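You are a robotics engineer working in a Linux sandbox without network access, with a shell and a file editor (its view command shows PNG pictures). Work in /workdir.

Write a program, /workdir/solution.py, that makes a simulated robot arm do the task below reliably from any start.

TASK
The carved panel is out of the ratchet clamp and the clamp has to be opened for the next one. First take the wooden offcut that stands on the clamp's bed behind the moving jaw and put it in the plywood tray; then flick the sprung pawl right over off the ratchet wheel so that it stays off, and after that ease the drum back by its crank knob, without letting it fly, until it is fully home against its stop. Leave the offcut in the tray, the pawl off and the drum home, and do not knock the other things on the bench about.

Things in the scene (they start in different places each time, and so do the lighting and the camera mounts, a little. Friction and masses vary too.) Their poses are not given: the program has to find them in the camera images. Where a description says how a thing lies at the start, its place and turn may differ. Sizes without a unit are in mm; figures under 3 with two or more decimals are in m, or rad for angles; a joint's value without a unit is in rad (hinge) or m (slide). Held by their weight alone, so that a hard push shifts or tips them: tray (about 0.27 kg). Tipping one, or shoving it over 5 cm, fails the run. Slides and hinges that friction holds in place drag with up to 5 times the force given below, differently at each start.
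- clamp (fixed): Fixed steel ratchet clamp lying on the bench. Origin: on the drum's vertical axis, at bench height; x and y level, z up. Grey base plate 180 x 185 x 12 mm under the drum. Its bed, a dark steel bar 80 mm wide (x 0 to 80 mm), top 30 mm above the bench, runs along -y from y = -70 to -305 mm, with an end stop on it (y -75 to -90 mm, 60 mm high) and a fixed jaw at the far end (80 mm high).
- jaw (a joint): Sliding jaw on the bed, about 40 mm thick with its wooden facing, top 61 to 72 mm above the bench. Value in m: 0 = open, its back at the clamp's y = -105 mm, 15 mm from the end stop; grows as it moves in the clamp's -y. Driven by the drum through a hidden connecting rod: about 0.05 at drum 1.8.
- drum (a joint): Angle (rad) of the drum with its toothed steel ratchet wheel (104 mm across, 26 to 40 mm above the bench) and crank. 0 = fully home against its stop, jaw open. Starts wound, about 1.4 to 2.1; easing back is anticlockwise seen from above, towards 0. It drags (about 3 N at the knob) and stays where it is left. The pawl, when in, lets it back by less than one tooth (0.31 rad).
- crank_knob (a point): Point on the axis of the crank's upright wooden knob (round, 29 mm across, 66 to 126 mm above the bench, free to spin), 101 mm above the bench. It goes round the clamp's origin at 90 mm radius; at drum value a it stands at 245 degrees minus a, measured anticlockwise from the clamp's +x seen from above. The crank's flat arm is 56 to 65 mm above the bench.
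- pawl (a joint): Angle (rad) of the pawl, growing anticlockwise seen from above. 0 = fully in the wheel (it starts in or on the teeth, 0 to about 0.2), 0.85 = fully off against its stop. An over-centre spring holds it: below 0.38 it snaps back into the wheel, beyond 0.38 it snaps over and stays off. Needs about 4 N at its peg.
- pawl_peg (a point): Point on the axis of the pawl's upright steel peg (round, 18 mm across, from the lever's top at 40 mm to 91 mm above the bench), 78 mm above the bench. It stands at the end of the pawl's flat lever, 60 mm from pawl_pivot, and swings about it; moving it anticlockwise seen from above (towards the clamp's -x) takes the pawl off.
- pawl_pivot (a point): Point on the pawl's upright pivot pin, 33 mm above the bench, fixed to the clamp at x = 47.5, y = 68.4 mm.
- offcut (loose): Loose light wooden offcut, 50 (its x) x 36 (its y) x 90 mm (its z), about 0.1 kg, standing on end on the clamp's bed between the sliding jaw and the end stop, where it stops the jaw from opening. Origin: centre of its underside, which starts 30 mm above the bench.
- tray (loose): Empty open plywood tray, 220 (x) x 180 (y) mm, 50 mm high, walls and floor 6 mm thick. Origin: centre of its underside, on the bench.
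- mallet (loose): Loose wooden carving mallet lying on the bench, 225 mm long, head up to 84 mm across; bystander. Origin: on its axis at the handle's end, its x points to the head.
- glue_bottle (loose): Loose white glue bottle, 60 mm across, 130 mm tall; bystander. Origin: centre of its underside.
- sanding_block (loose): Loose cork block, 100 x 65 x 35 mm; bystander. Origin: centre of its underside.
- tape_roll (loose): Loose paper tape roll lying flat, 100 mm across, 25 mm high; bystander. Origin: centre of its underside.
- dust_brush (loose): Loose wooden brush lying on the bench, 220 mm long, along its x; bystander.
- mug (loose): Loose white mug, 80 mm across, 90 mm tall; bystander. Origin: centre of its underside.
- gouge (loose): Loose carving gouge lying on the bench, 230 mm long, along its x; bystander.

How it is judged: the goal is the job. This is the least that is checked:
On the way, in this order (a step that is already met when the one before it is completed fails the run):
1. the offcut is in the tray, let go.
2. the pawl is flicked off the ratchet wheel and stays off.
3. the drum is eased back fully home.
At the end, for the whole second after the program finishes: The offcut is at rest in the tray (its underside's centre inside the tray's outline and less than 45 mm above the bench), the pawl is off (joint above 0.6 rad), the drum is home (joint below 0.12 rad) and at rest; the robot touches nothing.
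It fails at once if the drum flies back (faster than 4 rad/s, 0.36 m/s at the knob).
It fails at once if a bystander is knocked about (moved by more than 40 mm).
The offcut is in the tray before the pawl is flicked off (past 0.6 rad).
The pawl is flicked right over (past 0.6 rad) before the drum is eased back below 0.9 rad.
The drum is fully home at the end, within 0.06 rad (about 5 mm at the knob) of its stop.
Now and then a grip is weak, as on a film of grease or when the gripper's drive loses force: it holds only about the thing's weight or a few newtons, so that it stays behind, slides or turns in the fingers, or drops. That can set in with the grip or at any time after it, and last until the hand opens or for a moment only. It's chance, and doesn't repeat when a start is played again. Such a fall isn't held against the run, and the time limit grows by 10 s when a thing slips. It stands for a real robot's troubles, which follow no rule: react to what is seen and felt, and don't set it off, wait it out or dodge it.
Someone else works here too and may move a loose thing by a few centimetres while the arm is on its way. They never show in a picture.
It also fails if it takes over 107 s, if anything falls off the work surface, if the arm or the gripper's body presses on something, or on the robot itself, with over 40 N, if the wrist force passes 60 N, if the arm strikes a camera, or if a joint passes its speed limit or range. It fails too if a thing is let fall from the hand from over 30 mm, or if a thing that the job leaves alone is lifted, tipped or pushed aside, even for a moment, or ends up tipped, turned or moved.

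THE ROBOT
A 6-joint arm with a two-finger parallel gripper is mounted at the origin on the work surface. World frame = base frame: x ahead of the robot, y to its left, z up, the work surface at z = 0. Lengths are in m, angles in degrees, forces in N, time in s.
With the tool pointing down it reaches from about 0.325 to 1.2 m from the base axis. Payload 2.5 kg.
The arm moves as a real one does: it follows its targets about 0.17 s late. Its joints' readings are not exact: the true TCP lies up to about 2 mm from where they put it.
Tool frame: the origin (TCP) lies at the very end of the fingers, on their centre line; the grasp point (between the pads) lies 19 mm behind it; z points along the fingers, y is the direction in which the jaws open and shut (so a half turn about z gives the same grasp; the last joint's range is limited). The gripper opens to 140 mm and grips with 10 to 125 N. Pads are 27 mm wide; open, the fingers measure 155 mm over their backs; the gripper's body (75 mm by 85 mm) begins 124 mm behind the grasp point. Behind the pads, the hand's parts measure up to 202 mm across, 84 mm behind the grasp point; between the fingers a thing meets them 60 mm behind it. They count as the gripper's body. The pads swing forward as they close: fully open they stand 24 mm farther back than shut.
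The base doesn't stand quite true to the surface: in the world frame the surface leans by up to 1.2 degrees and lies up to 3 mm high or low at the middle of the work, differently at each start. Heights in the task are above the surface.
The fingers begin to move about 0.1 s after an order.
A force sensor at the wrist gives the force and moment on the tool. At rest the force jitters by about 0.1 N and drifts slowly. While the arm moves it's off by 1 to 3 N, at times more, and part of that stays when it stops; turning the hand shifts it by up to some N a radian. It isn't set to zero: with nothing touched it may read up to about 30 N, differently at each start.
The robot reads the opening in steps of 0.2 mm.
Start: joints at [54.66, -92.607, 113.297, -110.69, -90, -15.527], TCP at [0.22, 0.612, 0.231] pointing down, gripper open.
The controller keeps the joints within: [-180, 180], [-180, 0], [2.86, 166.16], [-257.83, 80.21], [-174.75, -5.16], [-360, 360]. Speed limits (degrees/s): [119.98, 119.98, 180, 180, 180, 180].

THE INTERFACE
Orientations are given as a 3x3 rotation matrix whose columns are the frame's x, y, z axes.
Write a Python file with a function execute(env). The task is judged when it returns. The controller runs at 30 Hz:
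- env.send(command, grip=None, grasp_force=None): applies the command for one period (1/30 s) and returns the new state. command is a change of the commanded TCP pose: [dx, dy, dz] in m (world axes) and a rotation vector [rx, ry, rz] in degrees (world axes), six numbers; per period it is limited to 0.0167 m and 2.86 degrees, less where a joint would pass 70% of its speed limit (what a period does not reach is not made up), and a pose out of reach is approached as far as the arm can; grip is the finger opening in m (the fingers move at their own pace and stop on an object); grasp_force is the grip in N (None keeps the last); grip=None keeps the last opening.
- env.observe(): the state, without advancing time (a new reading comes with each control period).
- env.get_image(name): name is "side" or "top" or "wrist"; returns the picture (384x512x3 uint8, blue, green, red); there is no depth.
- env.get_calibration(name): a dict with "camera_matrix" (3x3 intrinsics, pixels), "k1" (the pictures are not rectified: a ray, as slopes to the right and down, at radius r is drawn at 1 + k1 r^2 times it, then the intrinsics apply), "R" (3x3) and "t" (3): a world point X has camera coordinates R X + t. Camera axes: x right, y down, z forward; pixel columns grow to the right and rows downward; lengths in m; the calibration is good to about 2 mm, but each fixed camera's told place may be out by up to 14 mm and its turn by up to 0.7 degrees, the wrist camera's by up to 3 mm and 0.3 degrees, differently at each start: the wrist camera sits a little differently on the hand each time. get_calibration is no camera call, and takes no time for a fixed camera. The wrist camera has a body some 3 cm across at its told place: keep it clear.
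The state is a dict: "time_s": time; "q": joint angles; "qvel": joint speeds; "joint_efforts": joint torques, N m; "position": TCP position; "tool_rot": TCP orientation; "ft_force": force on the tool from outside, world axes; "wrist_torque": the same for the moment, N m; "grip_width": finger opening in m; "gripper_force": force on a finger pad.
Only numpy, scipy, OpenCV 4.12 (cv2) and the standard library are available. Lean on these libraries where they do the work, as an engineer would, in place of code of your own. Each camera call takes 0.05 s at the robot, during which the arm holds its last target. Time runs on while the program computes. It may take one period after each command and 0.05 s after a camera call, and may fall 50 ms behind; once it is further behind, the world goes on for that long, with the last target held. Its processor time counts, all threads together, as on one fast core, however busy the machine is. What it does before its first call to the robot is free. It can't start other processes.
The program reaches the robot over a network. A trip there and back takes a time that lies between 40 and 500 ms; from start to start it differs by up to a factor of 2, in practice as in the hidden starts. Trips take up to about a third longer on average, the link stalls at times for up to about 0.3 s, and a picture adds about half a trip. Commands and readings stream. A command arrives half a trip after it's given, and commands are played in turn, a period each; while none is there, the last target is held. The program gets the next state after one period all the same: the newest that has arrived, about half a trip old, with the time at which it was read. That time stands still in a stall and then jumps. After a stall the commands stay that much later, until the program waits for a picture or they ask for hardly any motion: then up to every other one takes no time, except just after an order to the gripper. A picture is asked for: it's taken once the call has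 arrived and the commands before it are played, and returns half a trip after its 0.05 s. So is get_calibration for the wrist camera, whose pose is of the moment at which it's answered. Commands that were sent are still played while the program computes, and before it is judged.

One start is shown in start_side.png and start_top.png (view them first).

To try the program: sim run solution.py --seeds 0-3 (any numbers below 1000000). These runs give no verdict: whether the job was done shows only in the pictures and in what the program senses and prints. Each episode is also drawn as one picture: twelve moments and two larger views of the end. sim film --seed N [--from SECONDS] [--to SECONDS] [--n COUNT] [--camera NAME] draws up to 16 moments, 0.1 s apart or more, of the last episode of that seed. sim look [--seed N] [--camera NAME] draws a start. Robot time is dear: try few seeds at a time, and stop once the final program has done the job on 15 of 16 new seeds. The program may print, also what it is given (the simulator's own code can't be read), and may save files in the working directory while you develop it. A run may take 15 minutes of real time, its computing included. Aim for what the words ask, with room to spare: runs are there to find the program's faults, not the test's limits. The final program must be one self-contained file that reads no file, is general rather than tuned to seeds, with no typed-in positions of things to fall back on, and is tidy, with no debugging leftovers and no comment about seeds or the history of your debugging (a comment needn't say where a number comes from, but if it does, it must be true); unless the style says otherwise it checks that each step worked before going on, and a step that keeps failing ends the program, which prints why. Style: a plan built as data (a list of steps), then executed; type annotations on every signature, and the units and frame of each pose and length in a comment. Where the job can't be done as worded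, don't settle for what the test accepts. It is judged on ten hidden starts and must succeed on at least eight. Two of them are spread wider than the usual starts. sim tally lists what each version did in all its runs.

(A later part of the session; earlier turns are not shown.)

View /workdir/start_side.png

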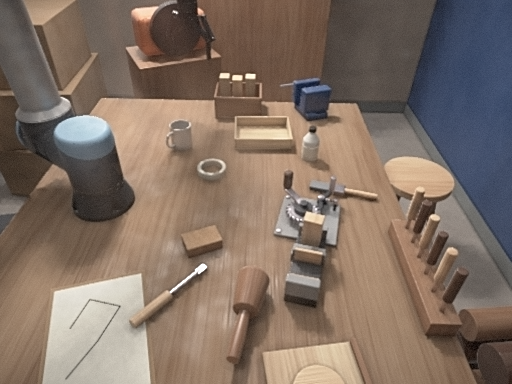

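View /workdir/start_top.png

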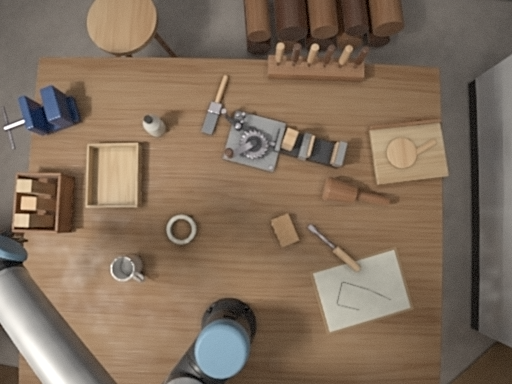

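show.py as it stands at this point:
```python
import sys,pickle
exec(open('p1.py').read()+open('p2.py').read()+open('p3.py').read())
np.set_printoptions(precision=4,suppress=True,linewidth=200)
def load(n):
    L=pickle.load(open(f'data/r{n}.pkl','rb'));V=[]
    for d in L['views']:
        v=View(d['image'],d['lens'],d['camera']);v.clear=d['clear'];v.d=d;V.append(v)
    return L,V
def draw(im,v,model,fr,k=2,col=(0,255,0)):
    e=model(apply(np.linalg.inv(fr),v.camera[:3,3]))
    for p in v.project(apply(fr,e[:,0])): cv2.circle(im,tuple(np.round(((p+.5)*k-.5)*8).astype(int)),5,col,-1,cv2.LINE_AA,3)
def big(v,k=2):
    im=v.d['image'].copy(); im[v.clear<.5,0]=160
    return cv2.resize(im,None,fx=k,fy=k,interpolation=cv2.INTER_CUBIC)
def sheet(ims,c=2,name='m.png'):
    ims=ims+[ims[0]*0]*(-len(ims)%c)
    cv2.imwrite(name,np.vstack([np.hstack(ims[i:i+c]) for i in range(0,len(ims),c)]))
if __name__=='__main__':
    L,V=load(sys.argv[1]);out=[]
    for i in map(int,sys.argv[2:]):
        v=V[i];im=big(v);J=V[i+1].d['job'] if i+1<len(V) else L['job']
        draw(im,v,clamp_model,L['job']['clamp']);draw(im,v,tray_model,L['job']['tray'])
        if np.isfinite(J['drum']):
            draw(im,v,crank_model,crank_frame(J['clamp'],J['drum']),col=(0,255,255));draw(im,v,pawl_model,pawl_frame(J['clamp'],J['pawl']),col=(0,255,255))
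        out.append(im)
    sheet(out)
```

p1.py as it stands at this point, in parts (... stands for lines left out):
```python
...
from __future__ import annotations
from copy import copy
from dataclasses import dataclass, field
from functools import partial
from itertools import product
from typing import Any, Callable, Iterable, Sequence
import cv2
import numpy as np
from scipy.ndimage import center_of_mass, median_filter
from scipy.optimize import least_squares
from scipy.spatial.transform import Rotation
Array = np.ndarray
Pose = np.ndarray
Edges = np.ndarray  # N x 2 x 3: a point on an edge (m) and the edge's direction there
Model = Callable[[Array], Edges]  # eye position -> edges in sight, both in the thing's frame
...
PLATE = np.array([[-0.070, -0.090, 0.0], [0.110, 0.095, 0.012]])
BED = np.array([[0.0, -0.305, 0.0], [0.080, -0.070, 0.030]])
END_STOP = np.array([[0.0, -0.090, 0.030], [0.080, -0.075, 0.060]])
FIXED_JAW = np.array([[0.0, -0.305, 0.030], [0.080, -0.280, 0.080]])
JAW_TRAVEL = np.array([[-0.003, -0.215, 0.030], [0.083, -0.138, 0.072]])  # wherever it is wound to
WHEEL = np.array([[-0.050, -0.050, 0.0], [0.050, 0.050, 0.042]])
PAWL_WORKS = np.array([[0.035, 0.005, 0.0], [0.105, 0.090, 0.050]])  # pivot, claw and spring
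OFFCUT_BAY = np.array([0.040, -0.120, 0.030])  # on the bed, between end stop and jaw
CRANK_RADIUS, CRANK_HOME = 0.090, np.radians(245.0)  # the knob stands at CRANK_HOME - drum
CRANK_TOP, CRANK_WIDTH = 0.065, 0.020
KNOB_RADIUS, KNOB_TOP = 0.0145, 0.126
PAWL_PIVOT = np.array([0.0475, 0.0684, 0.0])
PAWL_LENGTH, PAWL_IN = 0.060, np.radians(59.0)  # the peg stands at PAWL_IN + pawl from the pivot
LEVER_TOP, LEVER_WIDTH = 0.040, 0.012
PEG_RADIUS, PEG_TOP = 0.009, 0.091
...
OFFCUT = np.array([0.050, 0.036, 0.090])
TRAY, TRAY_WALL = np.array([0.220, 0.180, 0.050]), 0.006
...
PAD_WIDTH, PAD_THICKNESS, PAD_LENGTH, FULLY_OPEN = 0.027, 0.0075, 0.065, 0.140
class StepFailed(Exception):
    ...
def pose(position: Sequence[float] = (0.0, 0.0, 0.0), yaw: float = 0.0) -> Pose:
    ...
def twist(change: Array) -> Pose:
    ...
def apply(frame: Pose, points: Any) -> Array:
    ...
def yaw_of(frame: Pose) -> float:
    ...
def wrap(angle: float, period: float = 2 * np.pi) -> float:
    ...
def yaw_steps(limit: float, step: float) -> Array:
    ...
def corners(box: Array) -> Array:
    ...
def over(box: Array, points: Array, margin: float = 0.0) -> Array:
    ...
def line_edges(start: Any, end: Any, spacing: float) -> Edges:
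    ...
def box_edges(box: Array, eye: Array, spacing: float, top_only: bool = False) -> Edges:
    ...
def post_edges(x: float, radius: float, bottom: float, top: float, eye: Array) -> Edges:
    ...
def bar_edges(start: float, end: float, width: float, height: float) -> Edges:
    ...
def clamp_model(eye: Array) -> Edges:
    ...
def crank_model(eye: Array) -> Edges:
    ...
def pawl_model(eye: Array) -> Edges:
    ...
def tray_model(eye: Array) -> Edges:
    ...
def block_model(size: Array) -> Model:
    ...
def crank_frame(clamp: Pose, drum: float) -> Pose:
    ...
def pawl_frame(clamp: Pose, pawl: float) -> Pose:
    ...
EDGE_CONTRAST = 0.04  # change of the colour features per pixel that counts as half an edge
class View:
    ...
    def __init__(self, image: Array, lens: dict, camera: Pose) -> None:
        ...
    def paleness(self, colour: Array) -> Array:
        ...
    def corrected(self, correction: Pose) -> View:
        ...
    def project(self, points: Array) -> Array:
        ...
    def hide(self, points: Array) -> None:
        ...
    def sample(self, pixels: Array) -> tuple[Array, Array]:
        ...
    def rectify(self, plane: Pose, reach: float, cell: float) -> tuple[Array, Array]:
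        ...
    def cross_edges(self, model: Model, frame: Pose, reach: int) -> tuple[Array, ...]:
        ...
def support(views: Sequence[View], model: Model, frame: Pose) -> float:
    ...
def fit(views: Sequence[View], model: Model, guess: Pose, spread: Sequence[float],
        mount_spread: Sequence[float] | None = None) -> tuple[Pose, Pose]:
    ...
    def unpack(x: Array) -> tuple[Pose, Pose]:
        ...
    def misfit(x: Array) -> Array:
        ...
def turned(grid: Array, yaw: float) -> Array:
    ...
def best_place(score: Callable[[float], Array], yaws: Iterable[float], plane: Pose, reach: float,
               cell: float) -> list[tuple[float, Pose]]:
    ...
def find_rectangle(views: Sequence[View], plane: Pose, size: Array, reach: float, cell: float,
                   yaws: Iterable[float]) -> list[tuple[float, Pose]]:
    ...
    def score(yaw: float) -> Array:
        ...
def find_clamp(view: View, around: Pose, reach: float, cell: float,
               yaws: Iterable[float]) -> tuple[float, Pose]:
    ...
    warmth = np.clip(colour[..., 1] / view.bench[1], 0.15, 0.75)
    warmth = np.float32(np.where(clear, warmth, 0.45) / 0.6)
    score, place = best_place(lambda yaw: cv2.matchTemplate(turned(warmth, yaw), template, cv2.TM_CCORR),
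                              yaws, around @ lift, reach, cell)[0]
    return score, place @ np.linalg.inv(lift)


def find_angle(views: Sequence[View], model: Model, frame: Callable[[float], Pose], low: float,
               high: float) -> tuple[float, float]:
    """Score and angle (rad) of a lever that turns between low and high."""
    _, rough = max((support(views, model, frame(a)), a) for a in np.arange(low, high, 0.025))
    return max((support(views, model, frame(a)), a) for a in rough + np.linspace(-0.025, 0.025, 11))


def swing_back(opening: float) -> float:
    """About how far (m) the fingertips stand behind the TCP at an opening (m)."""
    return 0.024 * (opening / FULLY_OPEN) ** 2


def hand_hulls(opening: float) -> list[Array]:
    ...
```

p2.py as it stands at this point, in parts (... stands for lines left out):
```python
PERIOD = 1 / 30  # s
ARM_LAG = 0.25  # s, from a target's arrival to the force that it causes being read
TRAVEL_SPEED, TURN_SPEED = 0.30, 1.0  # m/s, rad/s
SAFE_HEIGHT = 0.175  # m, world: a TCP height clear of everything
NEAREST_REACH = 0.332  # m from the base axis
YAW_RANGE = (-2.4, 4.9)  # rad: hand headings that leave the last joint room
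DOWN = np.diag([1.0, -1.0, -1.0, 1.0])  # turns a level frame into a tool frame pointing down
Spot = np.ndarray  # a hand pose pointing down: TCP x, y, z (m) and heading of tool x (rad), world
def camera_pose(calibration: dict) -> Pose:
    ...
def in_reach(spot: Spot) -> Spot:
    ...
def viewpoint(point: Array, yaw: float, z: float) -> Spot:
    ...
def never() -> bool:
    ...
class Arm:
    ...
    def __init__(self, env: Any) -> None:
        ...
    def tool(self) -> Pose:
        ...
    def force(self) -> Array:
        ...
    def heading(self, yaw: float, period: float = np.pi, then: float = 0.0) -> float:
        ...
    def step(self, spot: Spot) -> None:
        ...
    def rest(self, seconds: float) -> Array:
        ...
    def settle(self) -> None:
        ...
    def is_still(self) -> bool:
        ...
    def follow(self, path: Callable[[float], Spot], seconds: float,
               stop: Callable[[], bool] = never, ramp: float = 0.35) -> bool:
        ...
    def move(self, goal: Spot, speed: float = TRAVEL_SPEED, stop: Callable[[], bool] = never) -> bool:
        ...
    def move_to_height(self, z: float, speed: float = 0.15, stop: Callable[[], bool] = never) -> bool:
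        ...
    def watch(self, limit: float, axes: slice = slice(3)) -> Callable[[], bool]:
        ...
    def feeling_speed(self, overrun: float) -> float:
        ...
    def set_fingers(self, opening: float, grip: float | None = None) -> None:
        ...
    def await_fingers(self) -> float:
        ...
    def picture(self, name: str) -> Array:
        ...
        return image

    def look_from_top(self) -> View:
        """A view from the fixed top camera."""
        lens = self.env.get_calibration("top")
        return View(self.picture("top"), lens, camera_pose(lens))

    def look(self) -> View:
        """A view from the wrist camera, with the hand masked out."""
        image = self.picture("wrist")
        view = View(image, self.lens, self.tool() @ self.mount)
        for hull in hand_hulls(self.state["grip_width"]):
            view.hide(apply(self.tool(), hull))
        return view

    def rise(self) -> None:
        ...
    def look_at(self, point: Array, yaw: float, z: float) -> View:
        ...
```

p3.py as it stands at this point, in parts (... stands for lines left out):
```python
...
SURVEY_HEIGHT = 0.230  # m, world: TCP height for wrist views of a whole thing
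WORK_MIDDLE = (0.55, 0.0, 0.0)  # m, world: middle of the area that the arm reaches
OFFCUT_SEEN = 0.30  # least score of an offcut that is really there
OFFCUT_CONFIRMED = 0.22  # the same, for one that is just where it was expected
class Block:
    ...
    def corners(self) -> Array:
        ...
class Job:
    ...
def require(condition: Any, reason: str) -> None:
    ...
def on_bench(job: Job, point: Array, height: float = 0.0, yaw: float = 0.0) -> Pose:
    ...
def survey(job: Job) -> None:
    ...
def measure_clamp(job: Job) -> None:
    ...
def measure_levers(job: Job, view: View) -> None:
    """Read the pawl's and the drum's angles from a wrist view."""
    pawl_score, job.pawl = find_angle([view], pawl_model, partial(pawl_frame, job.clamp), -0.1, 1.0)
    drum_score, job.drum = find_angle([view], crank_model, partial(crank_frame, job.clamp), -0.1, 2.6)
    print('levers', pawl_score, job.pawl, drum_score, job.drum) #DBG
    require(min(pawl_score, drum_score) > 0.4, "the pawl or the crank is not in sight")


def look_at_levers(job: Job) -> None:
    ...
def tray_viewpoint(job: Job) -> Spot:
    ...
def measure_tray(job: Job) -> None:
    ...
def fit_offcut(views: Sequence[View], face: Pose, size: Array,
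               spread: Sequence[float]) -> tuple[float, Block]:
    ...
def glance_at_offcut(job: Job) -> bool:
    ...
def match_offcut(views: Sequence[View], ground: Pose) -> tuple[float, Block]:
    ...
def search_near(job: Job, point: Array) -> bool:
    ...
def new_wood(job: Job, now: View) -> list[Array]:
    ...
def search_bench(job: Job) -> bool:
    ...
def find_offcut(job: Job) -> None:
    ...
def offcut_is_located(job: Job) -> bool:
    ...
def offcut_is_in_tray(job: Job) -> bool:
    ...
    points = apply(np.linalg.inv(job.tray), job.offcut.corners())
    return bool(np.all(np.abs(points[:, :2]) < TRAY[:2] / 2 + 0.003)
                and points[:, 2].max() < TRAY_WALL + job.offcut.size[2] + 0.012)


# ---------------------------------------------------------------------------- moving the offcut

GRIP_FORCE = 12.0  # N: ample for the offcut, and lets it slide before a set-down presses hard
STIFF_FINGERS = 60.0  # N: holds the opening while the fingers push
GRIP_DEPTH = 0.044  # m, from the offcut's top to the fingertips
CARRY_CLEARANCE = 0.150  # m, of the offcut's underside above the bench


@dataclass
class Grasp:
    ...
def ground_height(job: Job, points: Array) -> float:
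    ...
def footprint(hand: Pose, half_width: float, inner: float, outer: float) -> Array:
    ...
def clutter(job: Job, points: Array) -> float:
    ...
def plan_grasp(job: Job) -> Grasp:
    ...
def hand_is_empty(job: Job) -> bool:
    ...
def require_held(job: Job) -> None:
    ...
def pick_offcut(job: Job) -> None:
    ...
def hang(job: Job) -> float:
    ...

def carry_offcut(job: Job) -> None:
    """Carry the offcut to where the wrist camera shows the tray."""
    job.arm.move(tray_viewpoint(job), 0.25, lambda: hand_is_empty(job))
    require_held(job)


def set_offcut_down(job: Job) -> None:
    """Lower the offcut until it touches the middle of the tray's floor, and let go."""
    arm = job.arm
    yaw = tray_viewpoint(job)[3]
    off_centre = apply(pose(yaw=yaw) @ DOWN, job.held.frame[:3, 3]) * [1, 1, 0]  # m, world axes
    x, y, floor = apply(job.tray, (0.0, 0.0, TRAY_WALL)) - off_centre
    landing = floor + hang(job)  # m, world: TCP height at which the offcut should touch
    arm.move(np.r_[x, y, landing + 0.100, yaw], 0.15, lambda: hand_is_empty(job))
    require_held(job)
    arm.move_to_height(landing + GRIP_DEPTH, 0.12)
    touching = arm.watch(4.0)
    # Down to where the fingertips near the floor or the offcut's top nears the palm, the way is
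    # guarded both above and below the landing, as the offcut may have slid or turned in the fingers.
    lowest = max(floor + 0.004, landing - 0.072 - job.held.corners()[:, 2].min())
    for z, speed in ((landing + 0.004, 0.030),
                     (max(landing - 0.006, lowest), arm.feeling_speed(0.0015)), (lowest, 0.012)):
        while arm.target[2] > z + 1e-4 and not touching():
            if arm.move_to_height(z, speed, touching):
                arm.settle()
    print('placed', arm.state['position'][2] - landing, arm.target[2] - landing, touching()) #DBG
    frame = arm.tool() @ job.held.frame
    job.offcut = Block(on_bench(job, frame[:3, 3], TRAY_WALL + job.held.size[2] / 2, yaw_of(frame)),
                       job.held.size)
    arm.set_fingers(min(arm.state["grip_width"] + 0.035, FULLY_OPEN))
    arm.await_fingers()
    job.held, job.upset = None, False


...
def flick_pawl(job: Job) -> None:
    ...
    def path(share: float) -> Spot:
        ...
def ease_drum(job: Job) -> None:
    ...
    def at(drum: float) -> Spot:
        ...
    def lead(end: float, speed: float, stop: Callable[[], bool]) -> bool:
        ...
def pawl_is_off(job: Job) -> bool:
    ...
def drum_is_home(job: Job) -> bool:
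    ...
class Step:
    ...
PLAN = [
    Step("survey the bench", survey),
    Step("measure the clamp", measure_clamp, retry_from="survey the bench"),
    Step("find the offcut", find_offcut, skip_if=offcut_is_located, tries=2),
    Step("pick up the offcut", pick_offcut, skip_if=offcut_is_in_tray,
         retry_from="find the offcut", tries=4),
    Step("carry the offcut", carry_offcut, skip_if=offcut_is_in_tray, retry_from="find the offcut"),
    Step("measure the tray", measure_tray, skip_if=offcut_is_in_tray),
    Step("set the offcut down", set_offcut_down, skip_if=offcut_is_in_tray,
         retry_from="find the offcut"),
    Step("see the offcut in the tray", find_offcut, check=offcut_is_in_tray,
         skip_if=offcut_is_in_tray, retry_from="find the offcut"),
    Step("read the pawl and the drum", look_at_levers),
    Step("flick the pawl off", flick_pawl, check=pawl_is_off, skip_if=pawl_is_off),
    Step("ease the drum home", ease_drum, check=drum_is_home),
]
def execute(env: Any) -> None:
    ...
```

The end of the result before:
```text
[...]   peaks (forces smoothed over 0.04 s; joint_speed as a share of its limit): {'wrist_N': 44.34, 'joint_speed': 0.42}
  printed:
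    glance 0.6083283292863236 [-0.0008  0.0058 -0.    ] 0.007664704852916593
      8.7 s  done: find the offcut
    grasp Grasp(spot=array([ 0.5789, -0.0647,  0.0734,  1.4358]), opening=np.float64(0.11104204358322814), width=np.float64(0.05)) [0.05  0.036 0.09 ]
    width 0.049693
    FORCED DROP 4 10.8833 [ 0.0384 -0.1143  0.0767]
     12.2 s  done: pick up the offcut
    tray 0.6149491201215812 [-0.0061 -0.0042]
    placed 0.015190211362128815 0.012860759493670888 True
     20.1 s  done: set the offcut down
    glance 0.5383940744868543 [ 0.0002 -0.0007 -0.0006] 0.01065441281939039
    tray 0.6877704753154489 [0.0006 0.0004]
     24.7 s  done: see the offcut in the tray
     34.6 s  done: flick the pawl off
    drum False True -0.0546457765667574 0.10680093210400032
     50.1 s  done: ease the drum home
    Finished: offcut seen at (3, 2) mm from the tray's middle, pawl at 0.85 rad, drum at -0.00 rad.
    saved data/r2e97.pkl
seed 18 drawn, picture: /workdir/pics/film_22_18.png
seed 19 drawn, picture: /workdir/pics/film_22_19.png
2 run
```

```bash
cd /workdir; python3 -c "
from show import *
L,V=load('2e97');S=np.array(L['states'])
for r in S[(S[:,0]>17.3)&(S[:,0]<19.2)][::2]:print(r[[0,3,4,5,6,7,8,11]])
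L2,V2=load('c954');L3,V3=load('9831')
sheet([big(V[4]),big(V3[4])])"
```

View /workdir/m.png

```text
[17.3167  0.0988 -3.2545 -7.9989  7.2606  0.0492 15.6394  0.0975]
[17.3833  0.0987 -3.3959 -7.9775  7.1636  0.0492 15.6393  0.096 ]
[17.45    0.0984 -3.4319 -7.9013  7.3746  0.0492 15.6386  0.0941]
[17.5167  0.0977 -3.3587 -8.2066  7.1156  0.0492 15.6385  0.0921]
[17.5833  0.0965 -3.3651 -8.11    6.8396  0.0492 15.6386  0.0901]
[17.65    0.0948 -3.0008 -7.8361  6.4397  0.0492 15.6389  0.088 ]
[17.7167  0.093  -3.3472 -8.1191  6.9191  0.0492 15.6394  0.086 ]
[17.7833  0.091  -3.3852 -7.9679  7.1752  0.0492 15.6393  0.084 ]
[17.85    0.0891 -3.392  -8.0166  6.5209  0.0492 15.6388  0.082 ]
[17.9167  0.0871 -3.6103 -7.6736  7.2271  0.0492 15.6393  0.0799]
[17.9833  0.085  -3.2026 -7.8772  7.6522  0.0492 15.6396  0.0779]
[18.05    0.083  -2.8989 -7.4716  7.0307  0.0492 15.6395  0.0759]
[18.1167  0.081  -3.0603 -8.2392  6.8582  0.0492 15.6396  0.0739]
[18.1833  0.079  -2.8022 -8.0179  6.972   0.0492 15.6391  0.0718]
[18.25    0.0769 -3.6517 -8.1238  7.2219  0.0492 15.6868  0.0698]
[ 18.3167   0.0761 -12.7843 -11.999   44.539    0.0495  18.8399   0.0678]
[ 18.3833   0.0748 -12.8314 -10.3305  44.7944   0.0495  19.4134   0.0678]
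[ 18.45     0.073  -13.3469  -9.2278  44.6515   0.0495  20.2574   0.0678]
[ 18.5167   0.0715 -13.9891  -9.3544  46.356    0.0495  21.0595   0.0678]
[ 18.5833   0.0707 -14.4965  -9.1769  47.1752   0.0495  21.5356   0.0678]
[ 18.65     0.0703 -14.7435  -9.1424  47.6318   0.0495  21.774    0.0678]
[ 18.7167   0.0702 -15.1801  -9.104   47.9643   0.0495  21.8842   0.0678]
[ 18.7833   0.0701 -16.6363  -9.6339  50.7698   0.0495  22.1096   0.0678]
[ 18.85     0.0701 -16.0331  -9.6377  50.2212   0.0495  22.0541   0.0678]
[ 18.9167   0.0701 -16.2231  -9.5638  50.4372   0.0495  22.0723   0.0678]
[ 18.9833   0.0701 -16.1761  -9.7704  50.5705   0.0495  22.0833   0.0678]
[ 19.05     0.0701 -16.2449  -9.6306  50.491    0.0495  22.0856   0.0678]
[ 19.1167   0.0702 -16.2123  -9.7211  50.5349   0.0495  22.0883   0.0678]
[ 19.1833   0.0701 -16.29    -9.7558  50.5835   0.0495  22.0895   0.0678]
```

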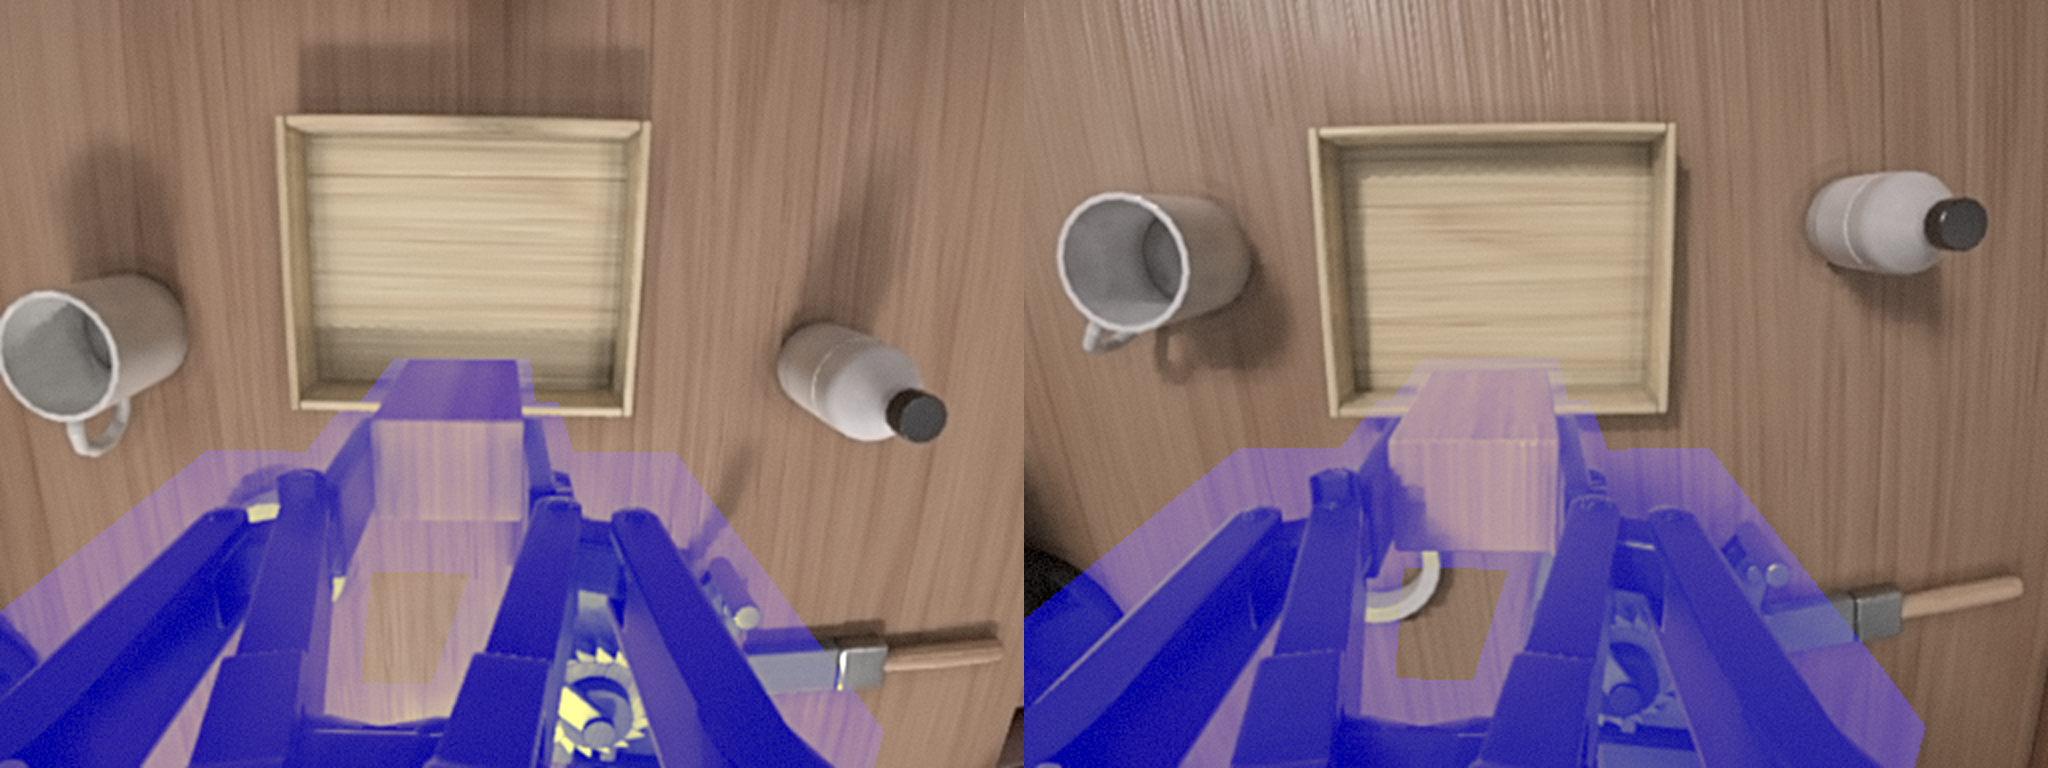

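```bash
cd /workdir; python3 - <<'E'
def rep(s,a,b):
    assert s.count(a)==1,a
    return s.replace(a,b)
def between(s,a,b,new):
    i=s.index(a);j=s.index(b,i);return s[:i]+new+s[j:]
s=open('p1.py').read()
s=between(s,"def find_angle","def swing_back",'''def scan(view: View, model: Model, frame: Callable[[float], Pose], low: float, high: float,
         step: float = 0.025) -> tuple[float, float]:
    """Score and value (rad or m) of the one thing that is unknown about a model's pose."""
    _, rough = max((support([view], model, frame(a)), a) for a in np.arange(low, high, step))
    return max((support([view], model, frame(a)), a) for a in rough + np.linspace(-step, step, 11))


''')
open('p1.py','w').write(s)
s=open('p2.py').read()
s=rep(s,'''    def look(self) -> View:
        """A view from the wrist camera, with the hand masked out."""''','''    def look(self, mask_hand: bool = True) -> View:
        """A view from the wrist camera."""''')
s=rep(s,'''        for hull in hand_hulls(self.state["grip_width"]):
            view.hide(apply(self.tool(), hull))
''','''        if mask_hand:
            for hull in hand_hulls(self.state["grip_width"]):
                view.hide(apply(self.tool(), hull))
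''')
open('p2.py','w').write(s)
s=open('p3.py').read()
s=s.replace("find_angle([view],","scan(view,")
s=rep(s,"GRIP_FORCE = 12.0","GRIP_FORCE = 10.0")
s=rep(s,'''def set_offcut_down(''','''def measure_slide(job: Job) -> float:
    """How far (m) the wrist camera shows the held offcut to have slid down in the fingers."""
    view = job.arm.look(mask_hand=False)
    gripped = job.arm.tool() @ job.held.frame
    _, slide = scan(view, block_model(job.held.size), lambda d: pose((0.0, 0.0, -d)) @ gripped,
                    -0.004, GRIP_DEPTH, 0.001)
    print('slide', _, slide) #DBG
    return max(slide, 0.0)


def set_offcut_down(''')
s=between(s,"    touching = arm.watch(4.0)","        while arm.target",'''    slide = measure_slide(job)
    require_held(job)
    touching = arm.watch(4.0)
    # The whole way is guarded, down to where the fingertips near the floor or the offcut's top
    # nears the palm, since the offcut may also have turned in the fingers.
    lowest = max(floor + 0.004, landing - 0.072 - job.held.corners()[:, 2].min())
    slow_end = max(landing + slide - 0.008, lowest)
    for z, speed in ((landing + slide + 0.005, 0.020), (slow_end, arm.feeling_speed(0.0015)),
                     (lowest, 0.010)):
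''')
open('p3.py','w').write(s)
E
sed -i 's/^DROP_LO.*/DROP_LO,DROP_HI=3,7/' drop2.py; cat p1.py p2.py p3.py hooks.py drop.py drop2.py > dev.py;  sim run dev.py --seeds 19-20 | grep "seed\|peaks\|slide\|placed\|FORCED\|fail\|Finished\|glance"; cat p1.py p2.py p3.py hooks.py > dev.py;  sim run dev.py --seeds 21-22 | grep "seed\|peaks\|slide\|placed\|FORCED\|fail\|Finished\|glance"
```

```text
seed 19: ran (53.91 s, 1.12 s of it while the program computed)
  peaks (forces smoothed over 0.04 s; joint_speed as a share of its limit): {'wrist_N': 30.01, 'joint_speed': 0.42}
    glance 0.5510484315839672 [-0.0007  0.0058 -0.0001] 0.0074754085637160905
    FORCED DROP 3 10.775 [ 0.0385 -0.1143  0.0761]
    slide 0.7431073784828186 0.016
    placed 0.0149560927110459 0.014008108108108118 True
    glance 0.5523860857149975 [-0.0002  0.0006 -0.0006] -0.003990831148667162
    Finished: offcut seen at (1, 2) mm from the tray's middle, pawl at 0.85 rad, drum at -0.00 rad.
seed 20: ran (53.72 s, 1.1 s of it while the program computed)
  peaks (forces smoothed over 0.04 s; joint_speed as a share of its limit): {'wrist_N': 22.67, 'joint_speed': 0.43}; upsets: ['tray was moved 26 mm at 2.1 s']
    glance 0.5927789892228088 [ 0.0002  0.006  -0.0002] 0.08982826732536298
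    FORCED DROP 5 11.1583 [ 0.0393 -0.1141  0.0776]
    slide 0.6961458921432495 0.0244
    placed 0.021510337494233298 0.0205810810810811 True
    glance 0.551546715320296 [ 0.0001  0.0003 -0.0008] 0.015611394544346346
    Finished: offcut seen at (1, 0) mm from the tray's middle, pawl at 0.84 rad, drum at -0.01 rad.
seed 19 drawn, picture: /workdir/pics/film_24_19.png
seed 20 drawn, picture: /workdir/pics/film_24_20.png
seed 21: ran (54.51 s, 1.07 s of it while the program computed)
  peaks (forces smoothed over 0.04 s; joint_speed as a share of its limit): {'wrist_N': 33.38, 'joint_speed': 0.36}
    glance 0.6965313052166607 [0.0002 0.006  0.0009] -0.03537594679238287
    slide 0.584824800491333 -0.0016
    placed -0.0013007585082390888 -0.0021951871657754085 True
    glance 0.5088911091094975 [-0.0005 -0.0004 -0.0012] 0.009247723623637238
    Finished: offcut seen at (-1, -0) mm from the tray's middle, pawl at 0.84 rad, drum at -0.02 rad.
seed 22: ran (57.54 s, 1.02 s of it while the program computed)
  peaks (forces smoothed over 0.04 s; joint_speed as a share of its limit): {'wrist_N': 26.45, 'joint_speed': 0.35}
    glance 0.7214584782861393 [-0.0026  0.0066  0.0008] 0.06109528652616447
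    slide 0.5740464925765991 -0.0006000000000000001
    placed -0.002698084171958069 -0.0036361502347417862 True
    glance 0.5045256745281878 [ 0.      0.0005 -0.0012] 0.045099703974334826
    Finished: offcut seen at (0, 1) mm from the tray's middle, pawl at 0.83 rad, drum at -0.02 rad.
seed 21 drawn, picture: /workdir/pics/film_26_21.png
seed 22 drawn, picture: /workdir/pics/film_26_22.png
```

```bash
cd /workdir; cat p1.py p2.py p3.py | grep -v '#DBG' > solution.py; python3 - <<'E'
import ast
src=open('/workdir/solution.py').read();t=ast.parse(src)
for f in ast.walk(t):
    if isinstance(f,ast.FunctionDef):
        if f.returns is None or any(a.annotation is None and a.arg!='self' for a in f.args.args): print('unannotated',f.name)
import re
for n in set(re.findall(r'^(?:def |class )?([A-Za-z_]\w+)',src,re.M)):
    if len(re.findall(r'\b'+n+r'\b',src))==1 and (n.isupper() or 'def '+n in src): print('unused',n)
print(max(map(len,src.splitlines())),len(src.splitlines()))
E
grep -n "print(" solution.py; sim run solution.py --seeds 1000-1003 | grep -v "done:"
```

```text
unused execute
105 1130
872:def footprint(hand: Pose, half_width: float, inner: float, outer: float) -> Array:
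904:        tips = footprint(hand, PAD_WIDTH / 2 + 0.003, block.size[k] / 2, opening / 2 + 0.010)
905:        parts = ((tips, -0.007), (footprint(hand, 0.021, opening / 2, opening / 2 + 0.035), 0.055),
906:                 (footprint(hand, 0.022, 0.0, 0.090), 0.095))
1118:                print(f"{job.arm.state['time_s']:5.1f} s  done: {step.name}")
1121:            print(f"{job.arm.state['time_s']:5.1f} s  failed: {step.name}: {failure}")
1124:                print(f"Giving up: could not {step.name} in {step.tries} tries.")
1129:    print(f"Finished: offcut seen at ({x:.0f}, {y:.0f}) mm from the tray's middle, "
seed 1000: ran (105.12 s, 17.69 s of it while the program computed)
  peaks (forces smoothed over 0.04 s; joint_speed as a share of its limit): {'wrist_N': 28.81, 'joint_speed': 0.39}; upsets: ['tray was moved 30 mm at 1.9 s']
  printed:
     70.0 s  failed: see the offcut in the tray: the offcut is nowhere to be seen
    Finished: offcut seen at (1, 0) mm from the tray's middle, pawl at 0.85 rad, drum at 0.01 rad.
seed 1001: ran (57.98 s, 1.11 s of it while the program computed)
  peaks (forces smoothed over 0.04 s; joint_speed as a share of its limit): {'wrist_N': 28.37, 'joint_speed': 0.43}; upsets: ['tray was moved 31 mm at 16.8 s']
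  printed:
    Finished: offcut seen at (-20, -23) mm from the tray's middle, pawl at 0.83 rad, drum at -0.03 rad.
seed 1002: ran (57.99 s, 1.02 s of it while the program computed)
  peaks (forces smoothed over 0.04 s; joint_speed as a share of its limit): {'wrist_N': 31.18, 'joint_speed': 0.44}
  printed:
    Finished: offcut seen at (0, -0) mm from the tray's middle, pawl at 0.84 rad, drum at -0.00 rad.
seed 1003: ran (55.36 s, 1.13 s of it while the program computed)
  peaks (forces smoothed over 0.04 s; joint_speed as a share of its limit): {'wrist_N': 23.36, 'joint_speed': 0.31}; upsets: ['tray was moved 34 mm at 2.4 s']
  printed:
    Finished: offcut seen at (1, 1) mm from the tray's middle, pawl at 0.83 rad, drum at -0.01 rad.
seed 1000 drawn, picture: /workdir/pics/film_30_1000.png
seed 1001 drawn, picture: /workdir/pics/film_30_1001.png
seed 1002 drawn, picture: /workdir/pics/film_30_1002.png
seed 1003 drawn, picture: /workdir/pics/film_30_1003.png
4 run
```

```bash
cd /workdir; (cat p1.py p2.py p3.py hooks.py; echo '
PLAN=PLAN[:8]
def search_bench(job): raise RuntimeError("stop")') > dev.py; sim run dev.py --seeds 1000 | grep "seed\|glance\|search \|saved\|slide\|placed\|done"; n=$(ls -t data | head -1 | cut -c2-5); python3 -c "
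from show import *
L,V=load('$n');print(len(V))
sheet([big(v) for v in V[5:11]])"
```

View /workdir/m.png

```text
seed 1000: ran (41.09 s, 1.57 s of it while the program computed)
      0.4 s  done: survey the bench
      7.3 s  done: measure the clamp
    glance 0.6177691997550709 [0.0019 0.0052 0.001 ] 0.031833884101569954
      9.5 s  done: find the offcut
    search [ 0.4908 -0.1332  0.0731] 0.5950305240686213 [0.05  0.036 0.09 ] [ 0.4909 -0.133   0.0748] [0.0279 0.0013 0.9996] 17.125
     16.6 s  done: find the offcut
     21.5 s  done: pick up the offcut
     23.4 s  done: carry the offcut
     25.3 s  done: measure the tray
    slide 0.4965578615665436 -0.0012000000000000001
    placed -0.0030360757132092617 -0.003805418719211827 True
     34.6 s  done: set the offcut down
    glance 0.23757427368807799 [-0.0001  0.0001 -0.0008] 0.032028612866675576
     39.6 s  done: see the offcut in the tray
    saved data/r9dff.pkl
seed 1000 drawn, picture: /workdir/pics/film_31_1000.png
12
```

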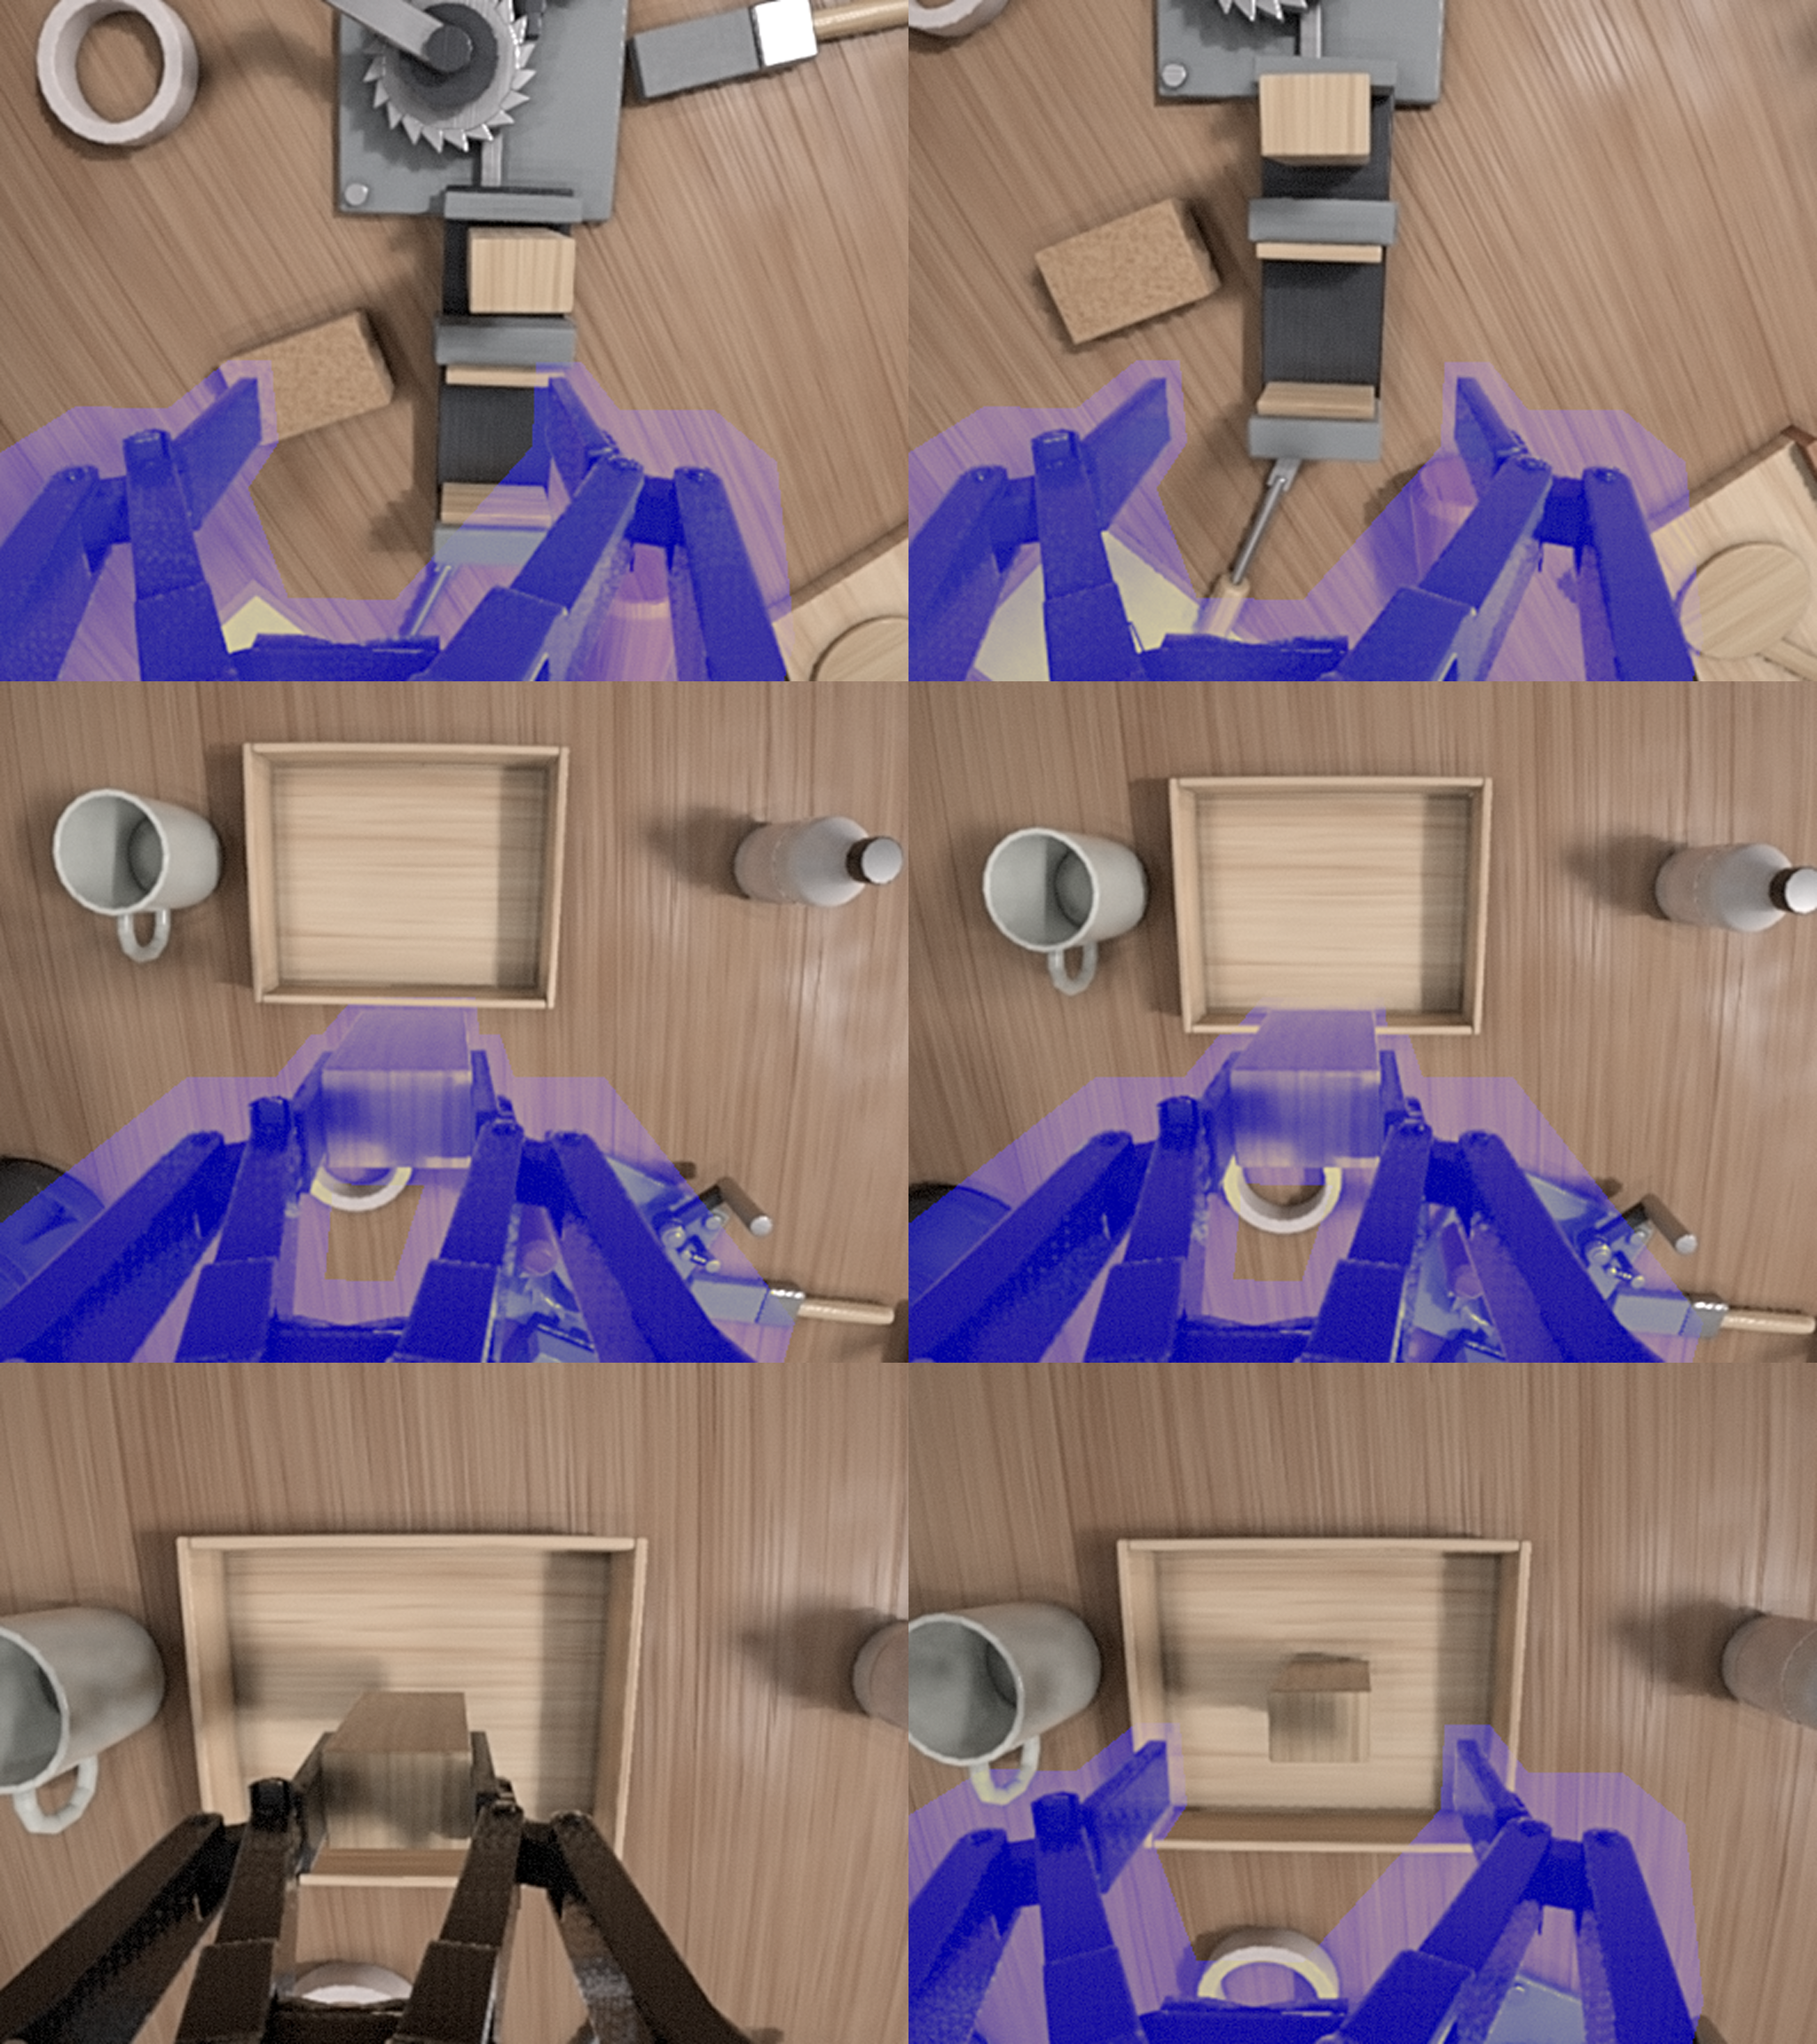

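```bash
cd /workdir; cat > t7.py <<'E'
from show import *
import glob
L,V=load('9dff');S=np.array(L['states'])
for r in S[(S[:,0]>10.2)&(S[:,0]<13.4)][::4]:print(r[[0,3,4,5,6,7,8,11]])
def share(views,model,fr):
    a=np.concatenate([v.cross_edges(model,fr,4)[3] for v in views]);return np.mean(np.abs(a.argmax(1)-8)<=2)
for f in sorted(glob.glob('data/r*.pkl')):
    n=f[6:10];L,V=load(n);T=L['job']['tray'];C=L['job']['clamp']
    for i,v in enumerate(V):
        s=v.d['state'];p=s['position']
        if v.camera[2,3]<1 and 0.12<p[2]<0.165 and s['grip_width']>0.1 and np.linalg.norm(p[:2]-T[:2,3])<0.06:
            class J: clamp=C
            R=np.eye(4);R[:3,:3]=s['tool_rot'];res=[]
            for size in [OFFCUT[o] for o in ([0,1,2],[2,0,1],[0,2,1],[2,1,0],[1,2,0])]:
                top=on_bench(J,p,.006+size[2],yaw_of(R)+np.pi/2)
                _,face=find_rectangle([v],top,size,0.004,0.0012,yaw_steps(4,2))[0]
                sc,b=fit_offcut([v],face,size,[0.003,0.003,0.001,0.005,0.005,0.05]);res.append((sc,share([v],block_model(size),b.frame),size))
            sc,sh,size=max(res,key=lambda r:r[0]);F=[]
            for d in ((0.06,0.03),(-.06,.03),(.06,-.01),(-.06,0)):
                top=on_bench(J,p,.096,yaw_of(R)+np.pi/2)@pose((d[0],-d[1],0))
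                _,face=find_rectangle([v],top,OFFCUT,0.004,0.0012,yaw_steps(4,2))[0]
                s2,b=fit_offcut([v],face,OFFCUT,[0.003,0.003,0.001,0.005,0.005,0.05]);F.append((s2,share([v],block_model(OFFCUT),b.frame)))
            print(n,i,size,'true %.2f %.2f'%(sc,sh),'false',np.round(np.max(F,0),2))
E
python3 t7.py 2>/dev/null
```

```text
[10.225   0.1284 -2.3042 -0.8897 -9.7254  0.1111  0.      0.1239]
[10.3583  0.1276 -2.5903 -1.2176 -9.7587  0.1111  0.      0.1127]
[10.4917  0.1227 -2.895  -0.8761 -9.0744  0.1111  0.      0.0996]
[10.625   0.1124 -2.6553 -1.4596 -9.412   0.1111  0.      0.0865]
[10.7583  0.0999 -3.3686 -0.8412 -8.9439  0.1111  0.      0.0768]
[10.8917  0.0874 -2.2661 -1.3617 -9.5632  0.1111  0.      0.0741]
[ 11.025    0.0785  -2.8655  -0.308  -10.3998   0.1111   0.       0.0741]
[ 11.1583   0.075   -2.5421  -1.373  -10.617    0.1069   0.       0.0741]
[ 11.2917   0.0743  -2.3541  -0.9739 -10.2089   0.074    0.       0.0741]
[11.4167  0.0743 -2.6643 -0.7409 -9.0525  0.0502 10.5005  0.0741]
[11.5583  0.0743 -2.985  -0.7336 -7.3397  0.0502 10.7495  0.0741]
[11.6917  0.0742 -2.1126 -1.235  -9.2744  0.0497  9.552   0.0758]
[ 11.825    0.0743  -2.4184  -1.0155 -10.7231   0.0499   8.1078   0.0856]
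[ 11.9583   0.0771  -2.6319  -1.3367 -11.3993   0.0499   7.5034   0.1013]
[ 12.0917   0.0866  -2.459   -1.7195 -11.2951   0.0499   5.8105   0.1173]
[ 12.225    0.101   -3.3266  -1.5546 -10.9827   0.0497   7.8263   0.1334]
[ 12.3583   0.1168  -2.3783  -1.0959 -10.4744   0.0492   7.9378   0.1495]
[ 12.4917   0.1329  -2.0004  -1.584  -10.4838   0.0014   0.       0.1656]
[12.625   0.149  -2.0579 -0.8582 -9.3004  0.      0.      0.1659]
[12.7583  0.1614 -2.1129 -0.821  -9.4449  0.0119  0.      0.1685]
[ 12.8917   0.1654  -4.1166   0.2754 -10.1091   0.0453   0.       0.1731]
[ 13.025    0.169   -2.5165  -0.1289 -10.8436   0.0785   0.       0.1749]
[13.1583  0.1728 -3.1504 -1.939  -9.547   0.1092  0.      0.175 ]
[13.2917  0.1745 -2.0593 -1.74   -9.4916  0.1099  0.      0.175 ]
1cbd 7 [0.05  0.036 0.09 ] true 0.55 0.90 false [0.1  0.39]
2e97 6 [0.05  0.036 0.09 ] true 0.55 0.97 false [0.08 0.31]
32e2 5 [0.05  0.036 0.09 ] true 0.49 0.94 false [0.12 0.44]
3bed 9 [0.05  0.09  0.036] true 0.46 0.71 false [0.22 0.47]
41cf 13 [0.09  0.036 0.05 ] true 0.44 0.78 false [0.14 0.36]
463d 5 [0.05  0.036 0.09 ] true 0.48 0.97 false [0.1  0.41]
46cd 5 [0.05  0.036 0.09 ] true 0.47 0.83 false [0.17 0.47]
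4a52 9 [0.036 0.09  0.05 ] true 0.39 0.65 false [0.19 0.44]
4dfd 5 [0.05  0.036 0.09 ] true 0.42 0.87 false [0.12 0.45]
567b 6 [0.05  0.036 0.09 ] true 0.52 0.92 false [0.09 0.37]
5e07 6 [0.05  0.036 0.09 ] true 0.50 0.88 false [0.08 0.39]
789b 9 [0.036 0.09  0.05 ] true 0.26 0.60 false [0.14 0.57]
849c 5 [0.05  0.036 0.09 ] true 0.44 0.91 false [0.1  0.41]
9831 5 [0.05  0.036 0.09 ] true 0.45 0.82 false [0.15 0.38]
9dff 10 [0.05  0.036 0.09 ] true 0.24 0.59 false [0.09 0.36]
a13d 5 [0.05  0.036 0.09 ] true 0.45 0.88 false [0.09 0.3 ]
bd60 9 [0.09  0.036 0.05 ] true 0.31 0.77 false [0.14 0.43]
c954 8 [0.05  0.036 0.09 ] true 0.41 0.77 false [0.08 0.38]
de0f 9 [0.09  0.05  0.036] true 0.54 0.79 false [0.06 0.28]
e5ab 9 [0.036 0.09  0.05 ] true 0.18 0.39 false [0.1 0.4]
e5ab 15 [0.05  0.09  0.036] true 0.19 0.47 false [0.1  0.28]
eb15 5 [0.05  0.036 0.09 ] true 0.25 0.72 false [0.09 0.33]
f559 5 [0.05  0.036 0.09 ] true 0.50 0.76 false [0.16 0.46]
```

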